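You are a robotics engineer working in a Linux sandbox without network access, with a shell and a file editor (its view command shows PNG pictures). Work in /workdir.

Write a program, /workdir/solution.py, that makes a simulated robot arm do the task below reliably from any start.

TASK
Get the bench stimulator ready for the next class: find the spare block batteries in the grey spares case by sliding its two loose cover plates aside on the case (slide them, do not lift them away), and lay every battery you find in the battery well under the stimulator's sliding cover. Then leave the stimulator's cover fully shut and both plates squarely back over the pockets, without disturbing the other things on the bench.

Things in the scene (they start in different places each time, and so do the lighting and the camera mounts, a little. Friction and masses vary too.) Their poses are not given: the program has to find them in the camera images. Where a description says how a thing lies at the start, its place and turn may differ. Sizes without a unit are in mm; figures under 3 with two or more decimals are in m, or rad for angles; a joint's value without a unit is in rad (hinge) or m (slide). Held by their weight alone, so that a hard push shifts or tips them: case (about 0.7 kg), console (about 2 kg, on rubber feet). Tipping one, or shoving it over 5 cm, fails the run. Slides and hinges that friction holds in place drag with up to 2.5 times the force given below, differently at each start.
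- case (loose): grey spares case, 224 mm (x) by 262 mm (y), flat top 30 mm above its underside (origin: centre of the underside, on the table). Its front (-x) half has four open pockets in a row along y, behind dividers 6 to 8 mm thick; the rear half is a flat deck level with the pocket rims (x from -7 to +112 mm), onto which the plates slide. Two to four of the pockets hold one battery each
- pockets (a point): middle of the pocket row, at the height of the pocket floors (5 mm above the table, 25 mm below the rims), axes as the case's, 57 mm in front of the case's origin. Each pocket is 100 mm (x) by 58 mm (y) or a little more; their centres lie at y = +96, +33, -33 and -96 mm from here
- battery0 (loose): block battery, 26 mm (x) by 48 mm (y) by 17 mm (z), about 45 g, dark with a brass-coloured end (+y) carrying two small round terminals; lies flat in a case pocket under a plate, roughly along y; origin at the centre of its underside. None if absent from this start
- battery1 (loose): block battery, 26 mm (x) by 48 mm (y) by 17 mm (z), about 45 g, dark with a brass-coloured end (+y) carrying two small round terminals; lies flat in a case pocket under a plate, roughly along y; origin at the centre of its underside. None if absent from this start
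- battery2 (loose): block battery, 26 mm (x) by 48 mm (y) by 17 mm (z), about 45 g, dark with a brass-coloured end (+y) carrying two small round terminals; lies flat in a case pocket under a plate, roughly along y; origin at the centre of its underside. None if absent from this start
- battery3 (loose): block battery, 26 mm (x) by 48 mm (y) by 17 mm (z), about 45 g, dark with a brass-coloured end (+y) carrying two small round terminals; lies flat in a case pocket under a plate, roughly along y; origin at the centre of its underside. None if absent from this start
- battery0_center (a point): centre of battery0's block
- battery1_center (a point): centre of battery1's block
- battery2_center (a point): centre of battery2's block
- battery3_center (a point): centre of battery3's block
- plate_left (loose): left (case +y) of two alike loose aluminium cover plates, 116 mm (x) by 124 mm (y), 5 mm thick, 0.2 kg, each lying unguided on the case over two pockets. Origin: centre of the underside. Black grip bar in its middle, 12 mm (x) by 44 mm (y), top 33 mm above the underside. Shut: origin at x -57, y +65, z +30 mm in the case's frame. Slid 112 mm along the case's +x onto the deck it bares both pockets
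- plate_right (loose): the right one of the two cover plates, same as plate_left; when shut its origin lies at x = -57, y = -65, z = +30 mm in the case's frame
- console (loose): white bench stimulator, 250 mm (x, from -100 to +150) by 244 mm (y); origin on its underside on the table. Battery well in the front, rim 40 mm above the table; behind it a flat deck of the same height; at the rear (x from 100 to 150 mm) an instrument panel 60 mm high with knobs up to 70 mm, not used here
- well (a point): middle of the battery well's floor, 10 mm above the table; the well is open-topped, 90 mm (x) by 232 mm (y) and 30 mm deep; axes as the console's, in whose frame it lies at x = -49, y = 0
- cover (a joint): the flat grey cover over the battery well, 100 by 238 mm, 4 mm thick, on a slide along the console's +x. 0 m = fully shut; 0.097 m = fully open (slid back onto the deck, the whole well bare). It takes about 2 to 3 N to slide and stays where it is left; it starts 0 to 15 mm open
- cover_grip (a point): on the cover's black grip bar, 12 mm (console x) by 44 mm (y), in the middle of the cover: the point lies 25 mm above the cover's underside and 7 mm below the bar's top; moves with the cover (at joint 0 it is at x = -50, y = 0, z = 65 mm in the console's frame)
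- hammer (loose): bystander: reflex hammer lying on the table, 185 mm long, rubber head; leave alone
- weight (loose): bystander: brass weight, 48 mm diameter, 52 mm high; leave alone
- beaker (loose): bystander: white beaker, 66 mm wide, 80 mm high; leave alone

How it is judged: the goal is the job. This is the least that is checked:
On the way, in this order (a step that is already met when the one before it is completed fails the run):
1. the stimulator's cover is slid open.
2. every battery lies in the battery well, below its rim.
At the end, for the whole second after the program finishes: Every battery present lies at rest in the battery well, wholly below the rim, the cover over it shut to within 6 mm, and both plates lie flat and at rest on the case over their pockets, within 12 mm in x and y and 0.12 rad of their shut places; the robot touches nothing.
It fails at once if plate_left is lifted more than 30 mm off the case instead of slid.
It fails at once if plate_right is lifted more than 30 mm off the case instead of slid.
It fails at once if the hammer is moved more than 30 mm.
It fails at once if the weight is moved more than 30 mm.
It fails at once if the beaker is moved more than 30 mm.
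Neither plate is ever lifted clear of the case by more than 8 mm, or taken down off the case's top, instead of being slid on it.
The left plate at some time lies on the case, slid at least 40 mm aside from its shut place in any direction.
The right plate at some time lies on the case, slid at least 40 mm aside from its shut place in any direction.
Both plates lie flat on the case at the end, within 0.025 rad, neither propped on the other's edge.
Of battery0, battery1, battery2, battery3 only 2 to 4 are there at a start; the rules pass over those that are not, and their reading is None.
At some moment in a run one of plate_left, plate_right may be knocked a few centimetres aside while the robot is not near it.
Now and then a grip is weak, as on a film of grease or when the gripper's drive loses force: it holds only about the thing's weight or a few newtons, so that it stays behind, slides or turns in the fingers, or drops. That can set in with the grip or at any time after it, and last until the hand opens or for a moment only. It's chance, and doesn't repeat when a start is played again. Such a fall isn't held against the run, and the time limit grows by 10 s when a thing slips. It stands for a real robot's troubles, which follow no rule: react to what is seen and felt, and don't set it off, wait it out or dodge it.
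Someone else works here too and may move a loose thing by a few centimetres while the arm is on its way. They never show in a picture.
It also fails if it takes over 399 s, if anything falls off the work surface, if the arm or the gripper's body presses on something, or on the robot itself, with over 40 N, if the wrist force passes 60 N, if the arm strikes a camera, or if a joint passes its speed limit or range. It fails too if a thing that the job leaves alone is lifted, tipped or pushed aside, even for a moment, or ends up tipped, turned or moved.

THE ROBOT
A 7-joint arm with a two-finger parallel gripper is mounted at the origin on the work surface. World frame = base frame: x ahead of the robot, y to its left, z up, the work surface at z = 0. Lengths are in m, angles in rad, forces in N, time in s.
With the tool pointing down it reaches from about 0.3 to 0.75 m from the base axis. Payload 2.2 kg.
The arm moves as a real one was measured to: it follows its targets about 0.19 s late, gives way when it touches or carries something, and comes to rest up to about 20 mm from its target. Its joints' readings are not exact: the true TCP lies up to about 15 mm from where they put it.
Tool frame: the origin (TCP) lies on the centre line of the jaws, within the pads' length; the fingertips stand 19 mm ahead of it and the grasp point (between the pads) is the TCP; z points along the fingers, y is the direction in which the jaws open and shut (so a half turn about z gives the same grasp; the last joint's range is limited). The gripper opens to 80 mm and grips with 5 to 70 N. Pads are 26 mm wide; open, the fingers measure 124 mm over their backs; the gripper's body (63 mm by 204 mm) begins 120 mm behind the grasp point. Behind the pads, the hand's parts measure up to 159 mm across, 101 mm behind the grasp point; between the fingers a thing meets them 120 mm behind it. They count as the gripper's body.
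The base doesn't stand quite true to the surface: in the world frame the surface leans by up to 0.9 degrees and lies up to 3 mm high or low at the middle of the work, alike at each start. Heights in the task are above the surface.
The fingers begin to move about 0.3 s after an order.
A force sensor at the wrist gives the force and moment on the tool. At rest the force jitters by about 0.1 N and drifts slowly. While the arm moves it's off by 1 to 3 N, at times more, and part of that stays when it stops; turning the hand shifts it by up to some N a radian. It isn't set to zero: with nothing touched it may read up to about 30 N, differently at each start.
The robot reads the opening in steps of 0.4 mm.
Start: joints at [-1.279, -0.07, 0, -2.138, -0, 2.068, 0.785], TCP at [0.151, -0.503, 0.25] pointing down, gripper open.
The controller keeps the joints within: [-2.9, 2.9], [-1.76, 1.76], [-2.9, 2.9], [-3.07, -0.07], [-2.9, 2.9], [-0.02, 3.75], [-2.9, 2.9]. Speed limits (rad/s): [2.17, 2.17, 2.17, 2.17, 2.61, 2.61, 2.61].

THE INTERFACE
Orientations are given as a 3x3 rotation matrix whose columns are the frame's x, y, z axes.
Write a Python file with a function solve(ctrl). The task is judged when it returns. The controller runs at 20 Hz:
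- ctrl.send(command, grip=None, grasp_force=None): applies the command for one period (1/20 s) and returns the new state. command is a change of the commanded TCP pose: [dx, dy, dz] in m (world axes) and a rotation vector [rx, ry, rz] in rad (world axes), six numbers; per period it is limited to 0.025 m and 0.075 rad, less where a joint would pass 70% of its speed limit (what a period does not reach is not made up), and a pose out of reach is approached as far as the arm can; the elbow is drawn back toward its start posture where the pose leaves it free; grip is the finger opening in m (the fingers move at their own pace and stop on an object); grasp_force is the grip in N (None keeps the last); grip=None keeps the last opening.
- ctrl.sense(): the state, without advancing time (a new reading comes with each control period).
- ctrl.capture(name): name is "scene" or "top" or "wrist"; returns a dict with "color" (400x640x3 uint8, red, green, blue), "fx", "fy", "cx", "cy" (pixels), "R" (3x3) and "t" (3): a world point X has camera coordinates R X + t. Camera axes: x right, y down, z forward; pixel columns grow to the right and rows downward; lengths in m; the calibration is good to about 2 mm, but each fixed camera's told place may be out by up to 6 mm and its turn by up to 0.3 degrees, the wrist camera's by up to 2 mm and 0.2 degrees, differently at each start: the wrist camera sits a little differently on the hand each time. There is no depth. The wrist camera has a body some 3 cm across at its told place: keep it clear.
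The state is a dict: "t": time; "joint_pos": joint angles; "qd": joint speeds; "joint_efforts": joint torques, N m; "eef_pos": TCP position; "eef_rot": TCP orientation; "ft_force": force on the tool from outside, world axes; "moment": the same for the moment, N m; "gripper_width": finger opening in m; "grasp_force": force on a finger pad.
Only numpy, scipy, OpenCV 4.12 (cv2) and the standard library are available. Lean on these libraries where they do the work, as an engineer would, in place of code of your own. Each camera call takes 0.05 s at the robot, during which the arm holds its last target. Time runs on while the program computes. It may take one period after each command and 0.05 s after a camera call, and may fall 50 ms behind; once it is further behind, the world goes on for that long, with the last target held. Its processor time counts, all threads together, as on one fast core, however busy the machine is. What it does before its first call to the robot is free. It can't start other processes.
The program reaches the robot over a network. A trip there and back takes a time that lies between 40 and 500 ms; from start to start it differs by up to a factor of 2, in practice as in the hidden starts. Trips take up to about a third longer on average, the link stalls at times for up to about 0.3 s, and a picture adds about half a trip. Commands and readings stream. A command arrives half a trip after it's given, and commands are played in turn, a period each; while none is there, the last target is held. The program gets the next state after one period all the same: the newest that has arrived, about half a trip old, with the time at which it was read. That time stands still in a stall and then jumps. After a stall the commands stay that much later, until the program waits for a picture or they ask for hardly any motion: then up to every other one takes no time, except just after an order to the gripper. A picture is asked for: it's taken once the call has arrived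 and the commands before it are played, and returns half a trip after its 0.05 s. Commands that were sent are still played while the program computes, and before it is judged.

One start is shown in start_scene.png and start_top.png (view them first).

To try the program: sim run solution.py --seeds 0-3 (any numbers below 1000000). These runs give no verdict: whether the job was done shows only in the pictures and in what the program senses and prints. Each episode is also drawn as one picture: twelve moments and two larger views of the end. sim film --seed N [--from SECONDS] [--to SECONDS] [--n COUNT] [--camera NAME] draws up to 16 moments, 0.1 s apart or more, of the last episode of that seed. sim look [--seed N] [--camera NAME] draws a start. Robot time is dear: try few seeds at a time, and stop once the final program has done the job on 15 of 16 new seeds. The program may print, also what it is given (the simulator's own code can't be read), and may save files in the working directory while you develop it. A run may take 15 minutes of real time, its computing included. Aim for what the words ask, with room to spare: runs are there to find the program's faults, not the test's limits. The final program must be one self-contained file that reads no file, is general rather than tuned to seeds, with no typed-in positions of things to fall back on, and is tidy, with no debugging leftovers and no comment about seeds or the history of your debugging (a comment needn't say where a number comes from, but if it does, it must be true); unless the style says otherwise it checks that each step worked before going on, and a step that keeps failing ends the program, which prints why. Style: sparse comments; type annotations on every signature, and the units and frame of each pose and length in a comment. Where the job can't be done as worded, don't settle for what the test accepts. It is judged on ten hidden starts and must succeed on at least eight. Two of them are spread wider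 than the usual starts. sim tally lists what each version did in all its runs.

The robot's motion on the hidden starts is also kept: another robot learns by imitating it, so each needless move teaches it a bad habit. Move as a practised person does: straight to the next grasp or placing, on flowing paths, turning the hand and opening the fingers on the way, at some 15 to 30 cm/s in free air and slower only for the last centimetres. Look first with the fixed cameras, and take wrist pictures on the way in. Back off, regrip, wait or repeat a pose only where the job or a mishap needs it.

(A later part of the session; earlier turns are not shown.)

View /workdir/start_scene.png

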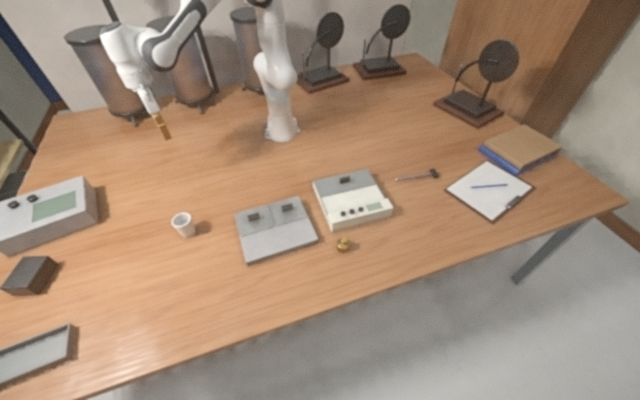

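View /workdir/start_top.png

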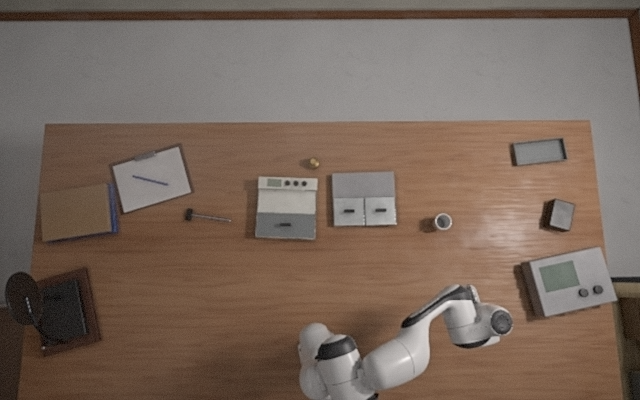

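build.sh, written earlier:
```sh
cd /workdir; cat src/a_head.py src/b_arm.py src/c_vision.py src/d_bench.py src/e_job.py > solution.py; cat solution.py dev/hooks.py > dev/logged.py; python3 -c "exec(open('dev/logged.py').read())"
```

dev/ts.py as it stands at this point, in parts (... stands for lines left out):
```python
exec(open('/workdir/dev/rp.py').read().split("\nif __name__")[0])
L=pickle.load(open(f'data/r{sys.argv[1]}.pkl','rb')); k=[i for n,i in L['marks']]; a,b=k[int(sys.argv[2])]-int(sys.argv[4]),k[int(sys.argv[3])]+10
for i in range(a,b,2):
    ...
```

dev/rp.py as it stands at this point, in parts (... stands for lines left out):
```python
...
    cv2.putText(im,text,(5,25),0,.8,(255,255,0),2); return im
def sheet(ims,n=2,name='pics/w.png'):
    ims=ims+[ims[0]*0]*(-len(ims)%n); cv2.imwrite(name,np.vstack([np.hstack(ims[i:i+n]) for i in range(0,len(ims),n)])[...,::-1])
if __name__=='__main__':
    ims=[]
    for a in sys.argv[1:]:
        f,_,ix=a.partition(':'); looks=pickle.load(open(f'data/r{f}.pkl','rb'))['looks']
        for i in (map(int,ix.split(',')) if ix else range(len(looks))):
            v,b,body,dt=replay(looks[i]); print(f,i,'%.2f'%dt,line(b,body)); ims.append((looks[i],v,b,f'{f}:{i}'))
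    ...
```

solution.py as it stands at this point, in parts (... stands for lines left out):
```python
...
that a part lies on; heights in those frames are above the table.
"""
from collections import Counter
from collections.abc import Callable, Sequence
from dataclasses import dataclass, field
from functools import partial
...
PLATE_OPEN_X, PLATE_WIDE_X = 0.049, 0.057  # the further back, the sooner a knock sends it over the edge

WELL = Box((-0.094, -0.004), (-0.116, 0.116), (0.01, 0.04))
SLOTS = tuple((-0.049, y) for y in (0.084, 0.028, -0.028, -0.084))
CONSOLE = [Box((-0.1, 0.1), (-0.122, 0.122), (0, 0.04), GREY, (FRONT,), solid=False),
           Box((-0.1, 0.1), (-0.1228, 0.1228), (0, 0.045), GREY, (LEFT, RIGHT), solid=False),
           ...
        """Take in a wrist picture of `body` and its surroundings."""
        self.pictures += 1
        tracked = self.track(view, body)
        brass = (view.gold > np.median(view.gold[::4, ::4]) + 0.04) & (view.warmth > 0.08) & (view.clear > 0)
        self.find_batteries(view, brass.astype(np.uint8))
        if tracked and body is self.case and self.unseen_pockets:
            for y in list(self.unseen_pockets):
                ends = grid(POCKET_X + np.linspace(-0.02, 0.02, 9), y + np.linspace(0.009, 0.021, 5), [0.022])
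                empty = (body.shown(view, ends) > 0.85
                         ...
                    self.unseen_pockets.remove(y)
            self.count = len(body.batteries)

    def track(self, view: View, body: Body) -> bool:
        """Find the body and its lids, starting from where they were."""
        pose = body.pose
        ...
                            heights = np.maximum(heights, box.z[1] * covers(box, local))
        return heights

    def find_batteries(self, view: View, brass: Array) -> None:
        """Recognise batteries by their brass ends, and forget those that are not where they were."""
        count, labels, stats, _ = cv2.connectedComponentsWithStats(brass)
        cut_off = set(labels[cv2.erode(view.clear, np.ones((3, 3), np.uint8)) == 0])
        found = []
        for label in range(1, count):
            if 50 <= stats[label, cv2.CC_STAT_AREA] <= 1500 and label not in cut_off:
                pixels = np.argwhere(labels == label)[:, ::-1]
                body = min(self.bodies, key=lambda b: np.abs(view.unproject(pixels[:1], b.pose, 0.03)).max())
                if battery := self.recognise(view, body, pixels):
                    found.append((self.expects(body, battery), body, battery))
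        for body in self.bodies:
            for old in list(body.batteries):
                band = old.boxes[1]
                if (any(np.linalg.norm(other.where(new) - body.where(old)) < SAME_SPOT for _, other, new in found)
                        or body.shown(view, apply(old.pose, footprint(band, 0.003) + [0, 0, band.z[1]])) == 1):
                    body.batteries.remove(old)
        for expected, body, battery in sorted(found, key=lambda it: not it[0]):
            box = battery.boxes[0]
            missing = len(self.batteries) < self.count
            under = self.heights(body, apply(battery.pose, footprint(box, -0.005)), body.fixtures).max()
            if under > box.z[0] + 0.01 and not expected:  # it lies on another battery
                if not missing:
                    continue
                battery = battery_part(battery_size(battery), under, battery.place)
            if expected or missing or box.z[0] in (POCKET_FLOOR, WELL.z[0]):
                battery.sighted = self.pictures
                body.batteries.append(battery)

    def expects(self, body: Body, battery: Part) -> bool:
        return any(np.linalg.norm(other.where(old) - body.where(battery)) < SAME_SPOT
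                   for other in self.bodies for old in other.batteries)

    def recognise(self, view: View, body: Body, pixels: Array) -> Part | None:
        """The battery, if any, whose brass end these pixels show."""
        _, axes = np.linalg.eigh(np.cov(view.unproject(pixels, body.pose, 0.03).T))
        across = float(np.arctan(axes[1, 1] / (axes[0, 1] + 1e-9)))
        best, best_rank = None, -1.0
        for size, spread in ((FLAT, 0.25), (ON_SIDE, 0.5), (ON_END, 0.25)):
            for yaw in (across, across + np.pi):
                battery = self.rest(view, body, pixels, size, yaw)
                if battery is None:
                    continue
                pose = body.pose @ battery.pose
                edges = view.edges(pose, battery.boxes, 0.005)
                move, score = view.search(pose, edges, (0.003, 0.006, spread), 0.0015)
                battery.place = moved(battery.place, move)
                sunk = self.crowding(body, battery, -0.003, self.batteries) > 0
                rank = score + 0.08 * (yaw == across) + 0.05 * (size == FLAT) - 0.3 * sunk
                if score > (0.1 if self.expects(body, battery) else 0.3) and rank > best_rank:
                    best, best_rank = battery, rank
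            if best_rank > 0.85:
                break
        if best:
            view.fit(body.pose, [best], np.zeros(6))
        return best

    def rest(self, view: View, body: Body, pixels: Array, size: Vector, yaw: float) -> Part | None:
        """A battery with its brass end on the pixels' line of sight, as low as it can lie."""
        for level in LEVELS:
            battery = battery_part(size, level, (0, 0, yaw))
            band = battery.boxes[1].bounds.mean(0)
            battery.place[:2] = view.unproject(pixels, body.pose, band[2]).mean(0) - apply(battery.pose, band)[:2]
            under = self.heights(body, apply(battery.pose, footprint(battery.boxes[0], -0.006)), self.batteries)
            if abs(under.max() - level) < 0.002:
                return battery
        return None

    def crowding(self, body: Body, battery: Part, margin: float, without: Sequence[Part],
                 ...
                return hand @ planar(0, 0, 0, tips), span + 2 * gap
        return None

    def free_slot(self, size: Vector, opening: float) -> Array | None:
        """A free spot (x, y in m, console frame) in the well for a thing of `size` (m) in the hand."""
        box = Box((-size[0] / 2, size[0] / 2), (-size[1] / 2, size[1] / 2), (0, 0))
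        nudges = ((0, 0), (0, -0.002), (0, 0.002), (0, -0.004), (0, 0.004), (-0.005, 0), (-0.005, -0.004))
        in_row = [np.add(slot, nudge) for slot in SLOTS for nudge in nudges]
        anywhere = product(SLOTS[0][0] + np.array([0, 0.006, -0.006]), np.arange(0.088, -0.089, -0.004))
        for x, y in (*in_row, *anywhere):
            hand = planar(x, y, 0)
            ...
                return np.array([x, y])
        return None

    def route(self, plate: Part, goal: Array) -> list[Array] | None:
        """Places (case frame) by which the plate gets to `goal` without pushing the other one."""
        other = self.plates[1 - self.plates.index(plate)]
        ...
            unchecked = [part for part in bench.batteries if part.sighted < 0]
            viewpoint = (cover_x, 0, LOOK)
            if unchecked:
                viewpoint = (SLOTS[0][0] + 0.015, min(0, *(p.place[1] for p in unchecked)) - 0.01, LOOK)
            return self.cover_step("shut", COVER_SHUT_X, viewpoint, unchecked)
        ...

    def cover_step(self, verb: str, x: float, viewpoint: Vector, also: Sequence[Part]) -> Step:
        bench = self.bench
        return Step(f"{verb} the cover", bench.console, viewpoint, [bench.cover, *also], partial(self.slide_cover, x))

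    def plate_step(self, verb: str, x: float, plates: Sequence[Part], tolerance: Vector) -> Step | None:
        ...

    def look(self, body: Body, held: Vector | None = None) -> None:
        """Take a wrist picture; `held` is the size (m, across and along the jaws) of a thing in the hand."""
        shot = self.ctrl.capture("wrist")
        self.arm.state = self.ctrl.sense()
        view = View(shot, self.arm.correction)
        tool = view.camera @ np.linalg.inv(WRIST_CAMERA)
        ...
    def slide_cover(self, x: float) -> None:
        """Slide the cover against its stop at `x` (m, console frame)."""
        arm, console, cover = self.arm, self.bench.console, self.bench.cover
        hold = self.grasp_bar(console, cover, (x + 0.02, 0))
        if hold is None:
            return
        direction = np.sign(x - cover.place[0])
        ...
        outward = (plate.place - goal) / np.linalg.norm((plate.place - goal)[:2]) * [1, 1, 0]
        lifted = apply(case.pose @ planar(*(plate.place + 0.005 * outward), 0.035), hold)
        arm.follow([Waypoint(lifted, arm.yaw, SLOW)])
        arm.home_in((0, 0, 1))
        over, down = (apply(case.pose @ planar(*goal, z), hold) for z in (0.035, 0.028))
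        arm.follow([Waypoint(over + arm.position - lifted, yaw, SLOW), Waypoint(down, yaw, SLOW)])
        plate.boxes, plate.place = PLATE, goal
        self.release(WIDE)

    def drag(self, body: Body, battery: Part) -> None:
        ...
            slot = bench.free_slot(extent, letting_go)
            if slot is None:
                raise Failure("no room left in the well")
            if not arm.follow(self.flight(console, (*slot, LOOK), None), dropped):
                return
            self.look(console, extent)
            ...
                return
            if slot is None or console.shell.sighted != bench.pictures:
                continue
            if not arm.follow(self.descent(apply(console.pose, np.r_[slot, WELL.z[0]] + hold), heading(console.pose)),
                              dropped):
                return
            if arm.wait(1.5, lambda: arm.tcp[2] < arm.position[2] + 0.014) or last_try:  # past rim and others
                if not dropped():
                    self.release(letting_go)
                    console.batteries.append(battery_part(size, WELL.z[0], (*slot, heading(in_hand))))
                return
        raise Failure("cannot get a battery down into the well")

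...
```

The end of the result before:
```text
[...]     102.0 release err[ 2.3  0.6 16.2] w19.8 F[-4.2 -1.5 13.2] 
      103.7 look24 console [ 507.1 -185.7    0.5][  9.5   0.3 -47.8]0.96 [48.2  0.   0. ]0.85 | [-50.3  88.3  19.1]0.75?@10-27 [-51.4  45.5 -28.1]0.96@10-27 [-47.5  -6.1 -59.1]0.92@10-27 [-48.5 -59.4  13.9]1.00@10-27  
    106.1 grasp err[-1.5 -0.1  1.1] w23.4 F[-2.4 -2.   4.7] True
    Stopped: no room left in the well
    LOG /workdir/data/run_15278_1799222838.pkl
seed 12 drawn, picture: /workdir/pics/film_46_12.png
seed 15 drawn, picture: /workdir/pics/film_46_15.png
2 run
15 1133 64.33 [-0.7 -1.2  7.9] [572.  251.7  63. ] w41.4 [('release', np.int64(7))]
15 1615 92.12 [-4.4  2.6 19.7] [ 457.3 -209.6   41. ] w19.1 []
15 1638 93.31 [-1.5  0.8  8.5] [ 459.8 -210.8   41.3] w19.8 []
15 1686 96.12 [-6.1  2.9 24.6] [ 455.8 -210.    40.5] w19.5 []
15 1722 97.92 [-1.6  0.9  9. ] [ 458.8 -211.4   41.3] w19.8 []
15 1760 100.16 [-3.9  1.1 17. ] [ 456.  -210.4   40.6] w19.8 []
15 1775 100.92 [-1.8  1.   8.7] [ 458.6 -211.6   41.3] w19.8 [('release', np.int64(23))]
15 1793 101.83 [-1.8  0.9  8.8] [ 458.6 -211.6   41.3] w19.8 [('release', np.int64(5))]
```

```bash
cd /workdir && export OMP_NUM_THREADS=1 && python3 - <<'E'
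exec(open('/workdir/dev/rp.py').read().split("\nif __name__")[0])
for f in ('12','15','14d','17d'):
    L=pickle.load(open(f'data/r{f}.pkl','rb')); out=[]
    for l in L['looks']:
        s=l['state']; v=kinematics(s['joint_pos'])[1]@s['qd']
        cam=View(l['shot'],Job(Fake(l)).arm.correction).camera@np.linalg.inv(WRIST_CAMERA)
        nxt=[kinematics(x[2]['joint_pos']+JOINT_ZERO)[0][:3,3] for x in L['steps'][l['i']:l['i']+4]]
        if nxt: out.append('%.0f/%s'%(1e3*np.linalg.norm(v[:3]),mm(cam[:3,3]-nxt[-1])[1]))
    print(f,*out)
E
python3 dev/rp.py 15:4,6,18,19,20,15
```

View /workdir/pics/w.png

```text
12 41/-15.0 13/12.6 30/-0.4 61/-12.0 42/3.9 39/2.8 30/-2.5 32/-9.7 20/12.0 26/-11.3 36/15.6 22/-10.9 41/15.6 21/-14.8 34/5.5 35/9.7 62/14.1
15 34/-5.2 39/-14.7 13/-6.9 64/8.7 29/11.4 22/-7.9 17/13.7 46/-14.8 15/5.6 64/1.8 18/1.3 36/1.5 38/11.5 93/4.5 21/1.1 28/9.1 43/-14.4 34/13.9 69/3.6 42/-9.0 33/10.7 37/8.7 74/-0.4 74/-0.6 15/2.4
14d 31/-11.6 18/9.8 14/3.7 74/-17.3 1/-0.1 26/15.6 16/-7.7 17/13.3 19/-6.0 33/13.8 35/14.3 10/-11.4 4/3.1 24/10.0 7/-4.6 6/2.4 38/12.1 16/-7.3
17d 5/-6.2 12/-11.2 26/-7.6 50/3.9 25/-10.7 7/7.8 22/-13.7 20/-9.8 22/-0.5 33/-0.6 1/1.9 29/4.8 5/0.1 9/12.8 6/8.6 7/-0.5 35/-1.3 4/-1.2 27/-1.7 3/-1.4 16/-1.5 9/-1.1 64/-1.3 19/-1.0 4/-1.4 31/-1.0 42/-1.1
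15 4 0.09 console [ 507.4 -187.3    0.2][  9.5   0.3 -47.2]0.52 [47.  0.  0.]0.00? |
15 6 0.11 console [ 507.8 -187.4    0.3][  9.5   0.3 -47. ]0.56 [47.2  0.   0. ]0.97 | [-53.   83.    6.9]0.96@10-27
15 18 0.15 console [ 507.2 -186.2    0.3][  9.5   0.3 -47. ]0.74 [47.3  0.   0. ]0.00? | [-52.9  85.1   6.3]0.00?@10-27 [-52.2  27.1   2.3]0.00?@10-27 [-52.6 -30.8  -7.1]1.00@10-27 [-51.9 -89.2  -2.6]1.00@10-27
15 19 0.36 console [ 507.2 -186.2    0.3][  9.5   0.3 -47. ]0.34? [47.3  0.   0. ]0.00? | [-51.9 -89.2  -2.6]0.00?@10-27 [-50.3  88.3  19.1]0.75@10-27 [-51.9  27.6 -61.4]1.00@10-27 [-52.3 -28.5 -56.1]1.00@10-27
15 20 0.18 console [ 507.3 -185.9    0.4][  9.5   0.3 -47. ]0.93 [47.7  0.   0. ]0.87 | [-50.3  88.3  19.1]0.00?@10-27 [-52.1  25.2  23.1]0.96@10-27 [-53.6 -33.9 -24.9]0.96@10-27 [ -53.6  -58.4 3185.3]0.00@27-44
15 15 0.10 console [ 507.4 -187.2    0.3][  9.5   0.3 -47. ]0.92 [47.2  0.   0. ]0.97 | [-52.9  85.1   6.3]0.96@10-27 [-52.3  27.3   8.4]0.88@10-27
```

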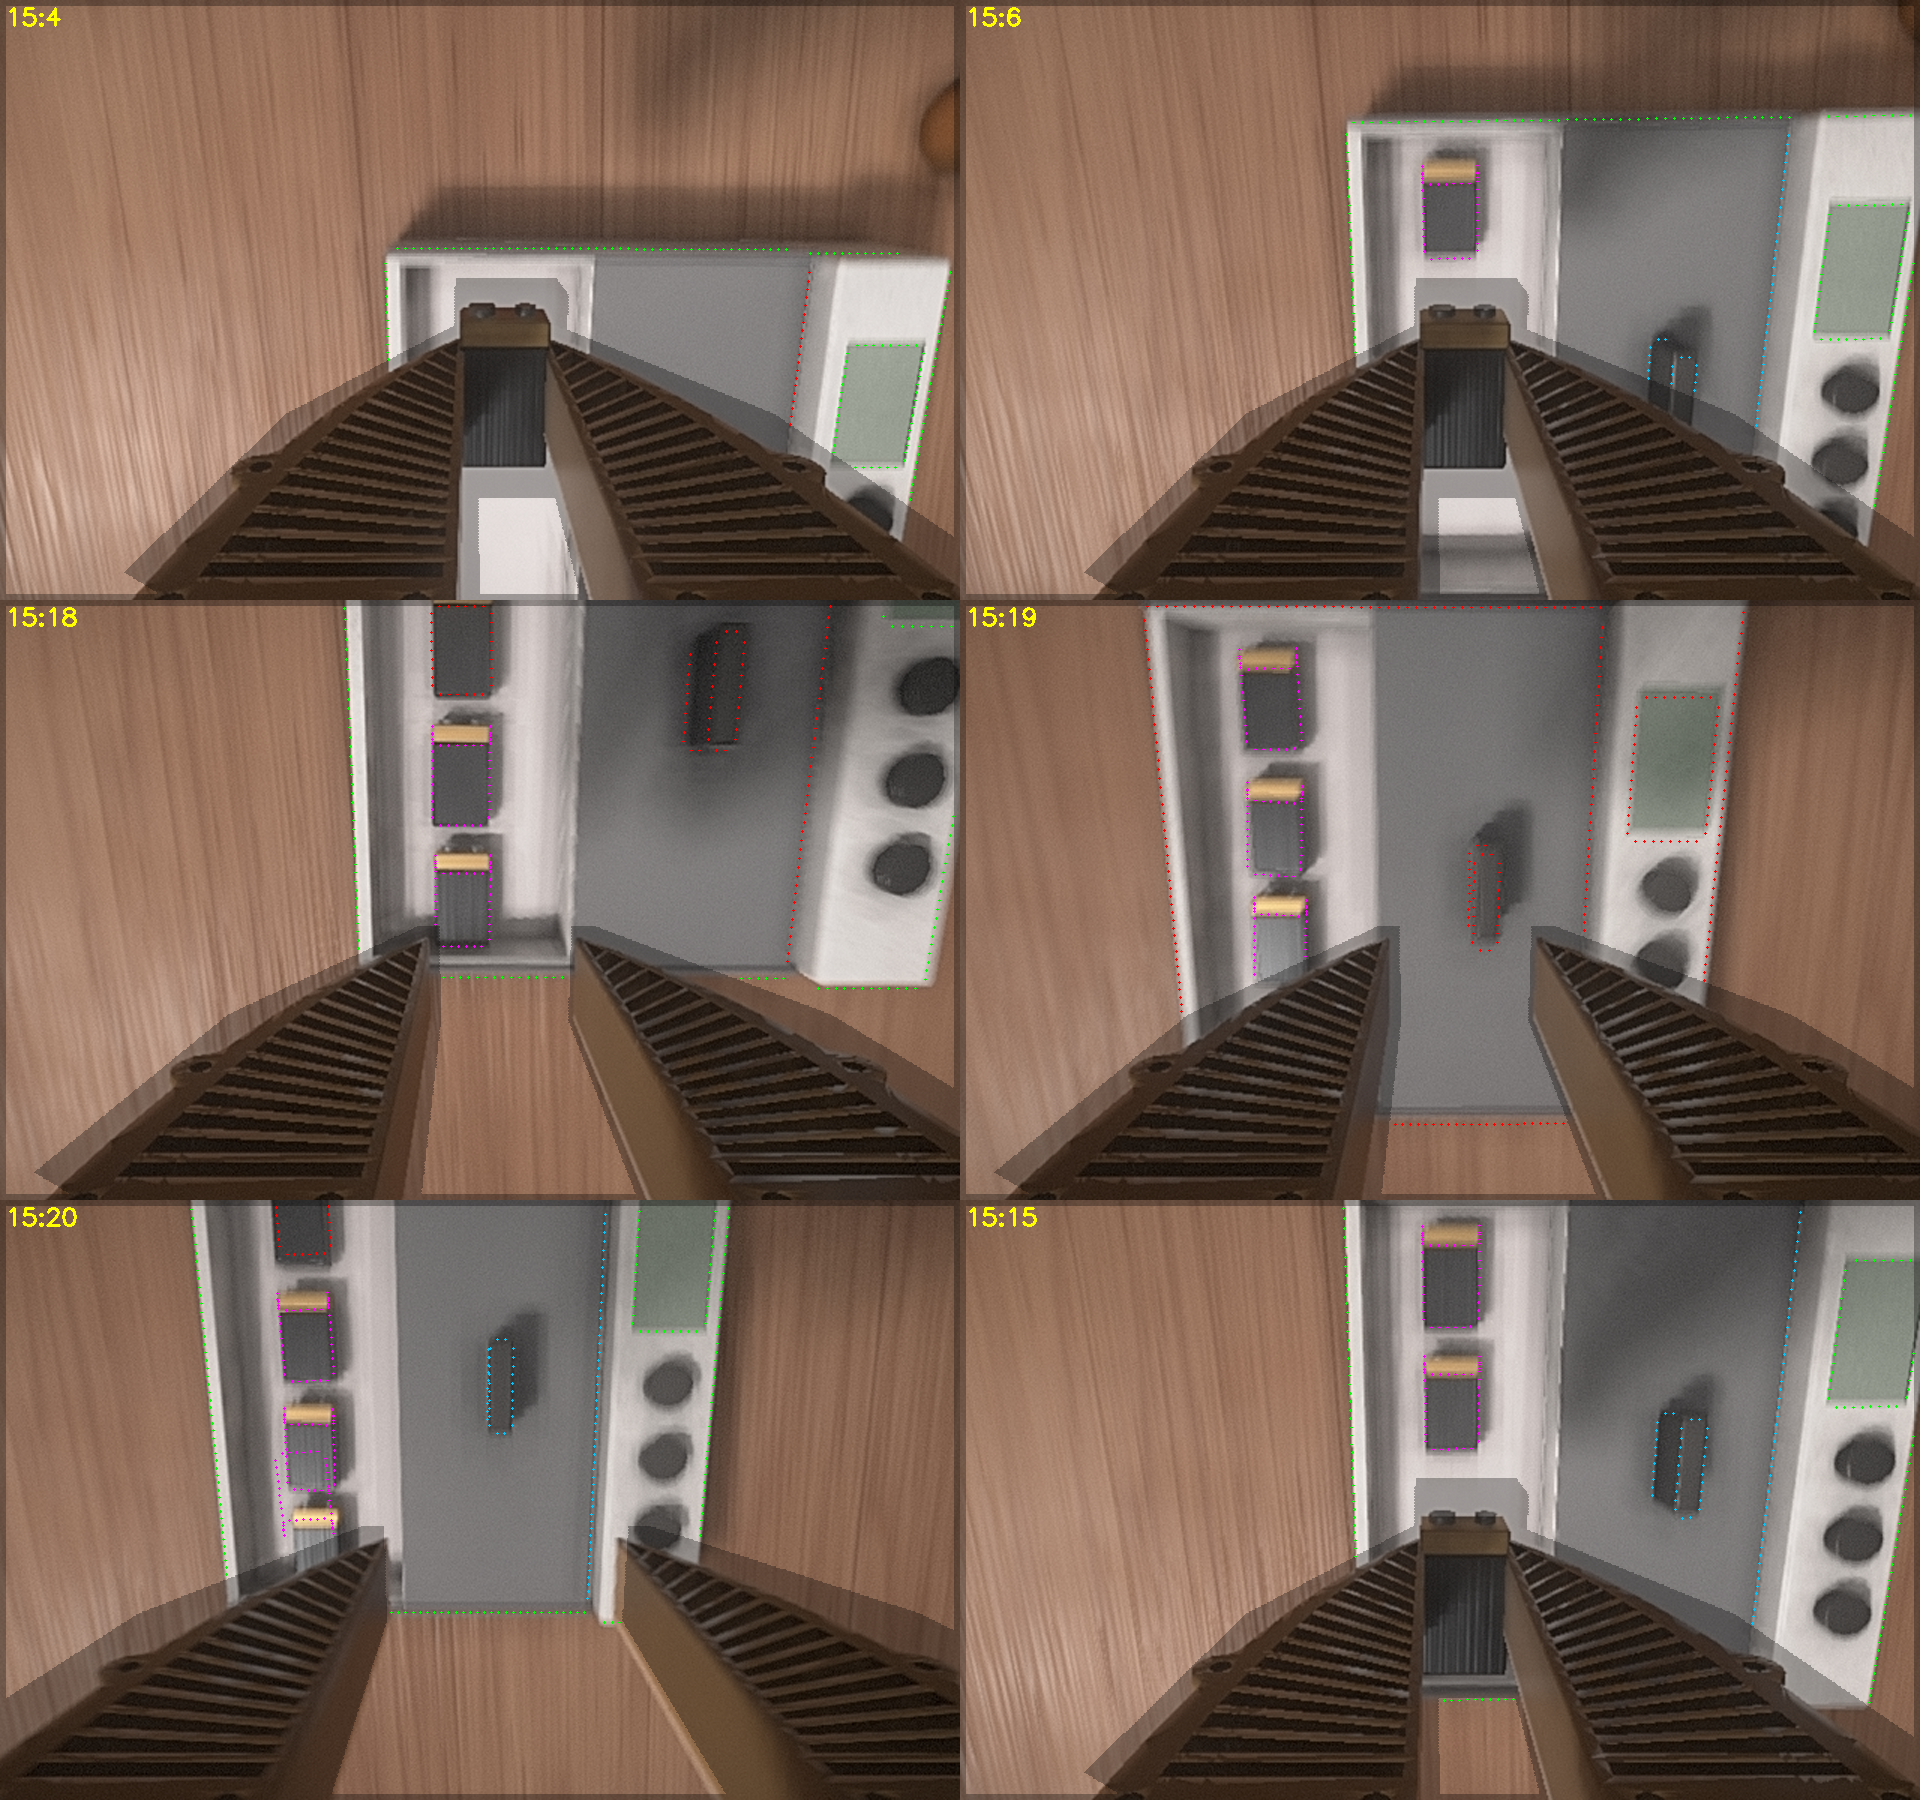

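```bash
cd /workdir && export OMP_NUM_THREADS=1 && python3 - <<'E'
exec(open('dev/ed.py').read())
between(B,"    def find_batteries(","    def rest(",'''    def find_batteries(self, view: View, brass: Array) -> None:
        """Recognise batteries by their brass ends, and forget those that are not where they were."""
        count, labels, stats, centres = cv2.connectedComponentsWithStats(brass)
        cut_off = set(labels[cv2.erode(view.clear, np.ones((3, 3), np.uint8)) == 0])
        new, confirmed = [], []
        for label in range(1, count):
            if not 50 <= stats[label, cv2.CC_STAT_AREA] <= 1500 or label in cut_off:
                continue
            body = min(self.bodies, key=lambda b: np.abs(view.unproject(centres[[label]], b.pose, 0.03)).max())
            known = None
            for owner in self.bodies:
                for old in owner.batteries:
                    end = old.boxes[1].bounds.mean(0)
                    if np.linalg.norm(view.unproject(centres[[label]], owner.pose @ old.pose, end[2]) - end[:2]) < 0.012:
                        body, known = owner, old
            battery = self.recognise(view, body, np.argwhere(labels == label)[:, ::-1], known)
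            if known:
                confirmed.append(known)
            if known and battery:
                known.match = max(battery.match, known.match * (battery.boxes is known.boxes))
                known.boxes, known.place, known.sighted = battery.boxes, battery.place, self.pictures
            elif battery:
                new.append((body, battery))
        for body in self.bodies:
            for old in set(body.batteries) - set(confirmed):
                end = old.boxes[1]
                if (any(np.linalg.norm(other.where(battery) - body.where(old)) < SAME_SPOT for other, battery in new)
                        or body.shown(view, apply(old.pose, footprint(end, 0.003) + [0, 0, end.z[1]])) == 1):
                    body.batteries.remove(old)
        for body, battery in sorted(new, key=lambda it: -it[1].match):
            box, missing = battery.boxes[0], len(self.batteries) < self.count
            under = self.heights(body, apply(battery.pose, footprint(box, -0.005)), body.fixtures).max()
            if under > box.z[0] + 0.01:  # it lies on another battery
                battery = battery_part(battery_size(battery), under, battery.place)
            if missing or (self.unseen_pockets and battery.boxes[0].z[0] == POCKET_FLOOR):
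                battery.sighted = self.pictures
                body.batteries.append(battery)

    def recognise(self, view: View, body: Body, pixels: Array, known: Part | None) -> Part | None:
        """The battery, if any, whose brass end these pixels show; `known` had its end there."""
        _, axes = np.linalg.eigh(np.cov(view.unproject(pixels, body.pose, 0.03).T))
        across = float(np.arctan(axes[1, 1] / (axes[0, 1] + 1e-9)))

        def guesses() -> Iterator[tuple[Part | None, Vector, float]]:
            """Each with how far it may be off (m, m, rad) and a head start."""
            if known:
                yield Part(known.boxes, known.place, known.play), (0.009, 0.009, 0.25), 0.25
            for size, turn in product((FLAT, ON_SIDE, ON_END), (0, np.pi)):
                yield (self.rest(view, body, pixels, size, across + turn),
                       (0.003, 0.006, 0.5 if size == ON_SIDE else 0.25), 0.08 * (turn == 0) + 0.05 * (size == FLAT))

        best, best_rank = None, -1.0
        for battery, reach, head_start in guesses():
            if battery:
                pose = body.pose @ battery.pose
                move, score = view.search(pose, view.edges(pose, battery.boxes, 0.005), reach, 0.0015)
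                battery.place = moved(battery.place, move)
                rank = score + head_start - 0.3 * (self.crowding(body, battery, -0.003, [known]) > 0)
                if score > (0.1 if known else 0.3) and rank > best_rank:
                    best, best_rank = battery, rank
            if best_rank > 0.85:
                break
        if best:
            view.fit(body.pose, [best], np.zeros(6))
        return best

''')
sub(H,"import Callable, Sequence","import Callable, Iterator, Sequence")
between(B,"            for y in list(self.unseen_pockets):","    def track(",'''            filled = {y for y in POCKET_YS if any(abs(battery.place[1] - y) < 0.025 for battery in body.batteries)}
            for y in list(self.unseen_pockets):
                ends = grid(POCKET_X + np.linspace(-0.02, 0.02, 9), y + np.linspace(0.009, 0.021, 5), [0.022])
                pixels = view.project(apply(body.pose, ends))[None]
                if y in filled or (body.shown(view, ends) > 0.85 and not view.read(brass, pixels).any()):
                    self.unseen_pockets.remove(y)
            self.count = len(filled)

''')
sub(B,'''        brass = (view.gold > np.median(view.gold[::4, ::4]) + 0.04) & (view.warmth > 0.08) & (view.clear > 0)
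        self.find_batteries(view, brass.astype(np.uint8))
''','''        brass = view.clear * ((view.gold > np.median(view.gold[::4, ::4]) + 0.04) & (view.warmth > 0.08))
        self.find_batteries(view, brass)
''')
between(B,"    def free_slot(","    def route(",'''    def free_slot(self, size: Vector, opening: float) -> Pose | None:
        """Where (console frame; jaws along its x) to let go the base of a thing of `size` (m) in the hand."""
        box = Box((-size[0] / 2, size[0] / 2), (-size[1] / 2, size[1] / 2), (0, 0))
        nudges = ((0, 0), (0, -0.002), (0, 0.002), (0, -0.004), (0, 0.004), (-0.005, 0), (-0.005, -0.004))
        in_row = [(WELL_X + dx, y + dy, 0) for y in SLOT_YS for dx, dy in nudges]
        anywhere = [(WELL_X + dx, y, yaw) for yaw in (0, -np.pi / 2) for dx in (0, 0.012, -0.012, 0.022, -0.022)
                    for y in np.arange(0.098, -0.099, -0.004)]
        best = None
        for place in (*in_row, *anywhere):
            if self.heights(self.console, apply(planar(*place), footprint(box, 0.0039))).max() <= WELL.z[0]:
                height = max(WELL.z[0], self.lowest_tips(self.console, planar(*place), opening) - 0.003)
                if best is None or height < best[2, 3]:
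                    best = planar(*place, height)
                if height == WELL.z[0]:
                    break
        return best

''')
sub(B,"SLOTS = tuple((-0.049, y) for y in (0.084, 0.028, -0.028, -0.084))","WELL_X, SLOT_YS = -0.049, (0.084, 0.028, -0.028, -0.084)")
t=open(J).read().replace("SLOTS[0][0]","WELL_X"); open(J,'w').write(t)
sub(J,"self.flight(console, (*slot, LOOK), None)","self.flight(console, (*slot[:2, 3], LOOK), None)")
sub(J,'''            if not arm.follow(self.descent(apply(console.pose, np.r_[slot, WELL.z[0]] + hold), heading(console.pose)),
                              dropped):
''','''            if not arm.follow(self.descent(apply(console.pose @ slot, hold), heading(console.pose @ slot)), dropped):
''')
sub(J,'''                    console.batteries.append(battery_part(size, WELL.z[0], (*slot, heading(in_hand))))
''','''                    console.batteries.append(battery_part(size, WELL.z[0], (*slot[:2, 3], heading(slot @ in_hand))))
                    self.plan_search(arm.position)
''')
sub(J,'''        shot = self.ctrl.capture("wrist")
''','''        self.arm.wait(0.15)  # the lagging arm would blur it
        shot = self.ctrl.capture("wrist")
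''')
sub(J,'''        arm.home_in((0, 0, 1))
''','''        arm.home_in((0, 0, 1))
        if arm.width < 0.03:
            return
''')
sub(J,'''        plate.boxes, plate.place = PLATE, goal
''','''        if arm.width > 0.03:
            plate.boxes, plate.place = PLATE, goal
''')
sub(J,'''        return Step(f"{verb} the cover", bench.console, viewpoint, [bench.cover, *also], partial(self.slide_cover, x))''',
'''        needs = [bench.cover if bench.cover.sighted < 0 else bench.console.shell, *also]  # the cover stays put
        return Step(f"{verb} the cover", bench.console, viewpoint, needs, partial(self.slide_cover, x))''')
sub(J,'''        hold = self.grasp_bar(console, cover, (x + 0.02, 0))
''','''        hold, cover.sighted = self.grasp_bar(console, cover, (x + 0.02, 0)), -1
''')
E
bash dev/build.sh; for f in 2 3 6 7 8 9 10 11 12 13d 14d 15 15d 16d 17d; do python3 dev/rp.py $f; done > /tmp/all2.txt; grep -c . /tmp/all2.txt; grep -E '\][01]\.[0-9]+@(5-31|10-36|5-53|10-58|[2346][0-9]-)|\]0\.[0-7][0-9]@' /tmp/all2.txt | grep -v ^13d| sed 's/\[[^|]*|/|/'; sort -k3 -n -r /tmp/all2.txt | head -5 | cut -c1-30; grep -E '^1[467]d' /tmp/all2.txt | sed 's/\[[^|]*|/|/' | head -50
```

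```text
0
Traceback (most recent call last):
  File "/workdir/dev/rp.py", line 45, in <module>
    v,b,body,dt=replay(looks[i]); print(f,i,'%.2f'%dt,line(b,body)); ims.append((looks[i],v,b,f'{f}:{i}'))
                ~~~~~~^^^^^^^^^^
  File "/workdir/dev/rp.py", line 24, in replay
    t=time.process_time(); j.look(body,{True:(.026,.048),False:None}[L['holding']] if isinstance(L['holding'],bool) else L['holding']); del b.update
                           ~~~~~~^^^^^^^^^^^^^^^^^^^^^^^^^^^^^^^^^^^^^^^^^^^^^^^^^^^^^^^^^^^^^^^^^^^^^^^^^^^^^^^^^^^^^^^^^^^^^^^^^^^^^
  File "<string>", line 1025, in look
  File "<string>", line 170, in wait
  File "<string>", line 163, in step
AttributeError: 'Fake' object has no attribute 'send'. Did you mean: 'sense'?
Traceback (most recent call last):
  File "/workdir/dev/rp.py", line 45, in <module>
    v,b,body,dt=replay(looks[i]); print(f,i,'%.2f'%dt,line(b,body)); ims.append((looks[i],v,b,f'{f}:{i}'))
                ~~~~~~^^^^^^^^^^
  File "/workdir/dev/rp.py", line 24, in replay
    t=time.process_time(); j.look(body,{True:(.026,.048),False:None}[L['holding']] if isinstance(L['holding'],bool) else L['holding']); del b.update
                           ~~~~~~^^^^^^^^^^^^^^^^^^^^^^^^^^^^^^^^^^^^^^^^^^^^^^^^^^^^^^^^^^^^^^^^^^^^^^^^^^^^^^^^^^^^^^^^^^^^^^^^^^^^^
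  File "<string>", line 1025, in look
  File "<string>", line 170, in wait
  File "<string>", line 163, in step
AttributeError: 'Fake' object has no attribute 'send'. Did you mean: 'sense'?
Traceback (most recent call last):
  File "/workdir/dev/rp.py", line 45, in <module>
    v,b,body,dt=replay(looks[i]); print(f,i,'%.2f'%dt,line(b,body)); ims.append((looks[i],v,b,f'{f}:{i}'))
                ~~~~~~^^^^^^^^^^
  File "/workdir/dev/rp.py", line 24, in replay
    t=time.process_time(); j.look(body,{True:(.026,.048),False:None}[L['holding']] if isinstance(L['holding'],bool) else L['holding']); del b.update
                           ~~~~~~^^^^^^^^^^^^^^^^^^^^^^^^^^^^^^^^^^^^^^^^^^^^^^^^^^^^^^^^^^^^^^^^^^^^^^^^^^^^^^^^^^^^^^^^^^^^^^^^^^^^^
  File "<string>", line 1025, in look
  File "<string>", line 170, in wait
  File "<string>", line 163, in step
AttributeError: 'Fake' object has no attribute 'send'. Did you mean: 'sense'?
Traceback (most recent call last):
  File "/workdir/dev/rp.py", line 45, in <module>
    v,b,body,dt=replay(looks[i]); print(f,i,'%.2f'%dt,line(b,body)); ims.append((looks[i],v,b,f'{f}:{i}'))
                ~~~~~~^^^^^^^^^^
  File "/workdir/dev/rp.py", line 24, in replay
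    t=time.process_time(); j.look(body,{True:(.026,.048),False:None}[L['holding']] if isinstance(L['holding'],bool) else L['holding']); del b.update
                           ~~~~~~^^^^^^^^^^^^^^^^^^^^^^^^^^^^^^^^^^^^^^^^^^^^^^^^^^^^^^^^^^^^^^^^^^^^^^^^^^^^^^^^^^^^^^^^^^^^^^^^^^^^^
  File "<string>", line 1025, in look
  File "<string>", line 170, in wait
  File "<string>", line 163, in step
AttributeError: 'Fake' object has no attribute 'send'. Did you mean: 'sense'?
Traceback (most recent call last):
  File "/workdir/dev/rp.py", line 45, in <module>
    v,b,body,dt=replay(looks[i]); print(f,i,'%.2f'%dt,line(b,body)); ims.append((looks[i],v,b,f'{f}:{i}'))
                ~~~~~~^^^^^^^^^^
  File "/workdir/dev/rp.py", line 24, in replay
    t=time.process_time(); j.look(body,{True:(.026,.048),False:None}[L['holding']] if isinstance(L['holding'],bool) else L['holding']); del b.update
                           ~~~~~~^^^^^^^^^^^^^^^^^^^^^^^^^^^^^^^^^^^^^^^^^^^^^^^^^^^^^^^^^^^^^^^^^^^^^^^^^^^^^^^^^^^^^^^^^^^^^^^^^^^^^
  File "<string>", line 1025, in look
  File "<string>", line 170, in wait
  File "<string>", line 163, in step
AttributeError: 'Fake' object has no attribute 'send'. Did you mean: 'sense'?
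Traceback (most recent call last):
  File "/workdir/dev/rp.py", line 45, in <module>
    v,b,body,dt=replay(looks[i]); print(f,i,'%.2f'%dt,line(b,body)); ims.append((looks[i],v,b,f'{f}:{i}'))
                ~~~~~~^^^^^^^^^^
  File "/workdir/dev/rp.py", line 24, in replay
    t=time.process_time(); j.look(body,{True:(.026,.048),False:None}[L['holding']] if isinstance(L['holding'],bool) else L['holding']); del b.update
                           ~~~~~~^^^^^^^^^^^^^^^^^^^^^^^^^^^^^^^^^^^^^^^^^^^^^^^^^^^^^^^^^^^^^^^^^^^^^^^^^^^^^^^^^^^^^^^^^^^^^^^^^^^^^
  File "<string>", line 1025, in look
  File "<string>", line 170, in wait
  File "<string>", line 163, in step
AttributeError: 'Fake' object has no attribute 'send'. Did you mean: 'sense'?
Traceback (most recent call last):
  File "/workdir/dev/rp.py", line 45, in <module>
    v,b,body,dt=replay(looks[i]); print(f,i,'%.2f'%dt,line(b,body)); ims.append((looks[i],v,b,f'{f}:{i}'))
                ~~~~~~^^^^^^^^^^
  File "/workdir/dev/rp.py", line 24, in replay
    t=time.process_time(); j.look(body,{True:(.026,.048),False:None}[L['holding']] if isinstance(L['holding'],bool) else L['holding']); del b.update
                           ~~~~~~^^^^^^^^^^^^^^^^^^^^^^^^^^^^^^^^^^^^^^^^^^^^^^^^^^^^^^^^^^^^^^^^^^^^^^^^^^^^^^^^^^^^^^^^^^^^^^^^^^^^^
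  File "<string>", line 1025, in look
  File "<string>", line 170, in wait
  File "<string>", line 163, in step
AttributeError: 'Fake' object has no attribute 'send'. Did you mean: 'sense'?
Traceback (most recent call last):
  File "/workdir/dev/rp.py", line 45, in <module>
    v,b,body,dt=replay(looks[i]); print(f,i,'%.2f'%dt,line(b,body)); ims.append((looks[i],v,b,f'{f}:{i}'))
                ~~~~~~^^^^^^^^^^
  File "/workdir/dev/rp.py", line 24, in replay
    t=time.process_time(); j.look(body,{True:(.026,.048),False:None}[L['holding']] if isinstance(L['holding'],bool) else L['holding']); del b.update
                           ~~~~~~^^^^^^^^^^^^^^^^^^^^^^^^^^^^^^^^^^^^^^^^^^^^^^^^^^^^^^^^^^^^^^^^^^^^^^^^^^^^^^^^^^^^^^^^^^^^^^^^^^^^^
  File "<string>", line 1025, in look
  File "<string>", line 170, in wait
  File "<string>", line 163, in step
AttributeError: 'Fake' object has no attribute 'send'. Did you mean: 'sense'?
Traceback (most recent call last):
  File "/workdir/dev/rp.py", line 45, in <module>
    v,b,body,dt=replay(looks[i]); print(f,i,'%.2f'%dt,line(b,body)); ims.append((looks[i],v,b,f'{f}:{i}'))
                ~~~~~~^^^^^^^^^^
  File "/workdir/dev/rp.py", line 24, in replay
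    t=time.process_time(); j.look(body,{True:(.026,.048),False:None}[L['holding']] if isinstance(L['holding'],bool) else L['holding']); del b.update
                           ~~~~~~^^^^^^^^^^^^^^^^^^^^^^^^^^^^^^^^^^^^^^^^^^^^^^^^^^^^^^^^^^^^^^^^^^^^^^^^^^^^^^^^^^^^^^^^^^^^^^^^^^^^^
  File "<string>", line 1025, in look
  File "<string>", line 170, in wait
  File "<string>", line 163, in step
AttributeError: 'Fake' object has no attribute 'send'. Did you mean: 'sense'?
Traceback (most recent call last):
  File "/workdir/dev/rp.py", line 45, in <module>
    v,b,body,dt=replay(looks[i]); print(f,i,'%.2f'%dt,line(b,body)); ims.append((looks[i],v,b,f'{f}:{i}'))
                ~~~~~~^^^^^^^^^^
  File "/workdir/dev/rp.py", line 24, in replay
    t=time.process_time(); j.look(body,{True:(.026,.048),False:None}[L['holding']] if isinstance(L['holding'],bool) else L['holding']); del b.update
                           ~~~~~~^^^^^^^^^^^^^^^^^^^^^^^^^^^^^^^^^^^^^^^^^^^^^^^^^^^^^^^^^^^^^^^^^^^^^^^^^^^^^^^^^^^^^^^^^^^^^^^^^^^^^
  File "<string>", line 1025, in look
  File "<string>", line 170, in wait
  File "<string>", line 163, in step
AttributeError: 'Fake' object has no attribute 'send'. Did you mean: 'sense'?
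Traceback (most recent call last):
  File "/workdir/dev/rp.py", line 45, in <module>
    v,b,body,dt=replay(looks[i]); print(f,i,'%.2f'%dt,line(b,body)); ims.append((looks[i],v,b,f'{f}:{i}'))
                ~~~~~~^^^^^^^^^^
  File "/workdir/dev/rp.py", line 24, in replay
    t=time.process_time(); j.look(body,{True:(.026,.048),False:None}[L['holding']] if isinstance(L['holding'],bool) else L['holding']); del b.update
                           ~~~~~~^^^^^^^^^^^^^^^^^^^^^^^^^^^^^^^^^^^^^^^^^^^^^^^^^^^^^^^^^^^^^^^^^^^^^^^^^^^^^^^^^^^^^^^^^^^^^^^^^^^^^
  File "<string>", line 1025, in look
  File "<string>", line 170, in wait
  File "<string>", line 163, in step
AttributeError: 'Fake' object has no attribute 'send'. Did you mean: 'sense'?
Traceback (most recent call last):
  File "/workdir/dev/rp.py", line 45, in <module>
    v,b,body,dt=replay(looks[i]); print(f,i,'%.2f'%dt,line(b,body)); ims.append((looks[i],v,b,f'{f}:{i}'))
                ~~~~~~^^^^^^^^^^
  File "/workdir/dev/rp.py", line 24, in replay
    t=time.process_time(); j.look(body,{True:(.026,.048),False:None}[L['holding']] if isinstance(L['holding'],bool) else L['holding']); del b.update
                           ~~~~~~^^^^^^^^^^^^^^^^^^^^^^^^^^^^^^^^^^^^^^^^^^^^^^^^^^^^^^^^^^^^^^^^^^^^^^^^^^^^^^^^^^^^^^^^^^^^^^^^^^^^^
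  File "<string>", line 1025, in look
  File "<string>", line 170, in wait
  File "<string>", line 163, in step
AttributeError: 'Fake' object has no attribute 'send'. Did you mean: 'sense'?
Traceback (most recent call last):
  File "/workdir/dev/rp.py", line 45, in <module>
    v,b,body,dt=replay(looks[i]); print(f,i,'%.2f'%dt,line(b,body)); ims.append((looks[i],v,b,f'{f}:{i}'))
                ~~~~~~^^^^^^^^^^
  File "/workdir/dev/rp.py", line 24, in replay
    t=time.process_time(); j.look(body,{True:(.026,.048),False:None}[L['holding']] if isinstance(L['holding'],bool) else L['holding']); del b.update
                           ~~~~~~^^^^^^^^^^^^^^^^^^^^^^^^^^^^^^^^^^^^^^^^^^^^^^^^^^^^^^^^^^^^^^^^^^^^^^^^^^^^^^^^^^^^^^^^^^^^^^^^^^^^^
  File "<string>", line 1025, in look
  File "<string>", line 170, in wait
  File "<string>", line 163, in step
AttributeError: 'Fake' object has no attribute 'send'. Did you mean: 'sense'?
Traceback (most recent call last):
  File "/workdir/dev/rp.py", line 45, in <module>
    v,b,body,dt=replay(looks[i]); print(f,i,'%.2f'%dt,line(b,body)); ims.append((looks[i],v,b,f'{f}:{i}'))
                ~~~~~~^^^^^^^^^^
  File "/workdir/dev/rp.py", line 24, in replay
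    t=time.process_time(); j.look(body,{True:(.026,.048),False:None}[L['holding']] if isinstance(L['holding'],bool) else L['holding']); del b.update
                           ~~~~~~^^^^^^^^^^^^^^^^^^^^^^^^^^^^^^^^^^^^^^^^^^^^^^^^^^^^^^^^^^^^^^^^^^^^^^^^^^^^^^^^^^^^^^^^^^^^^^^^^^^^^
  File "<string>", line 1025, in look
  File "<string>", line 170, in wait
  File "<string>", line 163, in step
AttributeError: 'Fake' object has no attribute 'send'. Did you mean: 'sense'?
Traceback (most recent call last):
  File "/workdir/dev/rp.py", line 45, in <module>
    v,b,body,dt=replay(looks[i]); print(f,i,'%.2f'%dt,line(b,body)); ims.append((looks[i],v,b,f'{f}:{i}'))
                ~~~~~~^^^^^^^^^^
  File "/workdir/dev/rp.py", line 24, in replay
    t=time.process_time(); j.look(body,{True:(.026,.048),False:None}[L['holding']] if isinstance(L['holding'],bool) else L['holding']); del b.update
                           ~~~~~~^^^^^^^^^^^^^^^^^^^^^^^^^^^^^^^^^^^^^^^^^^^^^^^^^^^^^^^^^^^^^^^^^^^^^^^^^^^^^^^^^^^^^^^^^^^^^^^^^^^^^
  File "<string>", line 1025, in look
  File "<string>", line 170, in wait
  File "<string>", line 163, in step
AttributeError: 'Fake' object has no attribute 'send'. Did you mean: 'sense'?
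```

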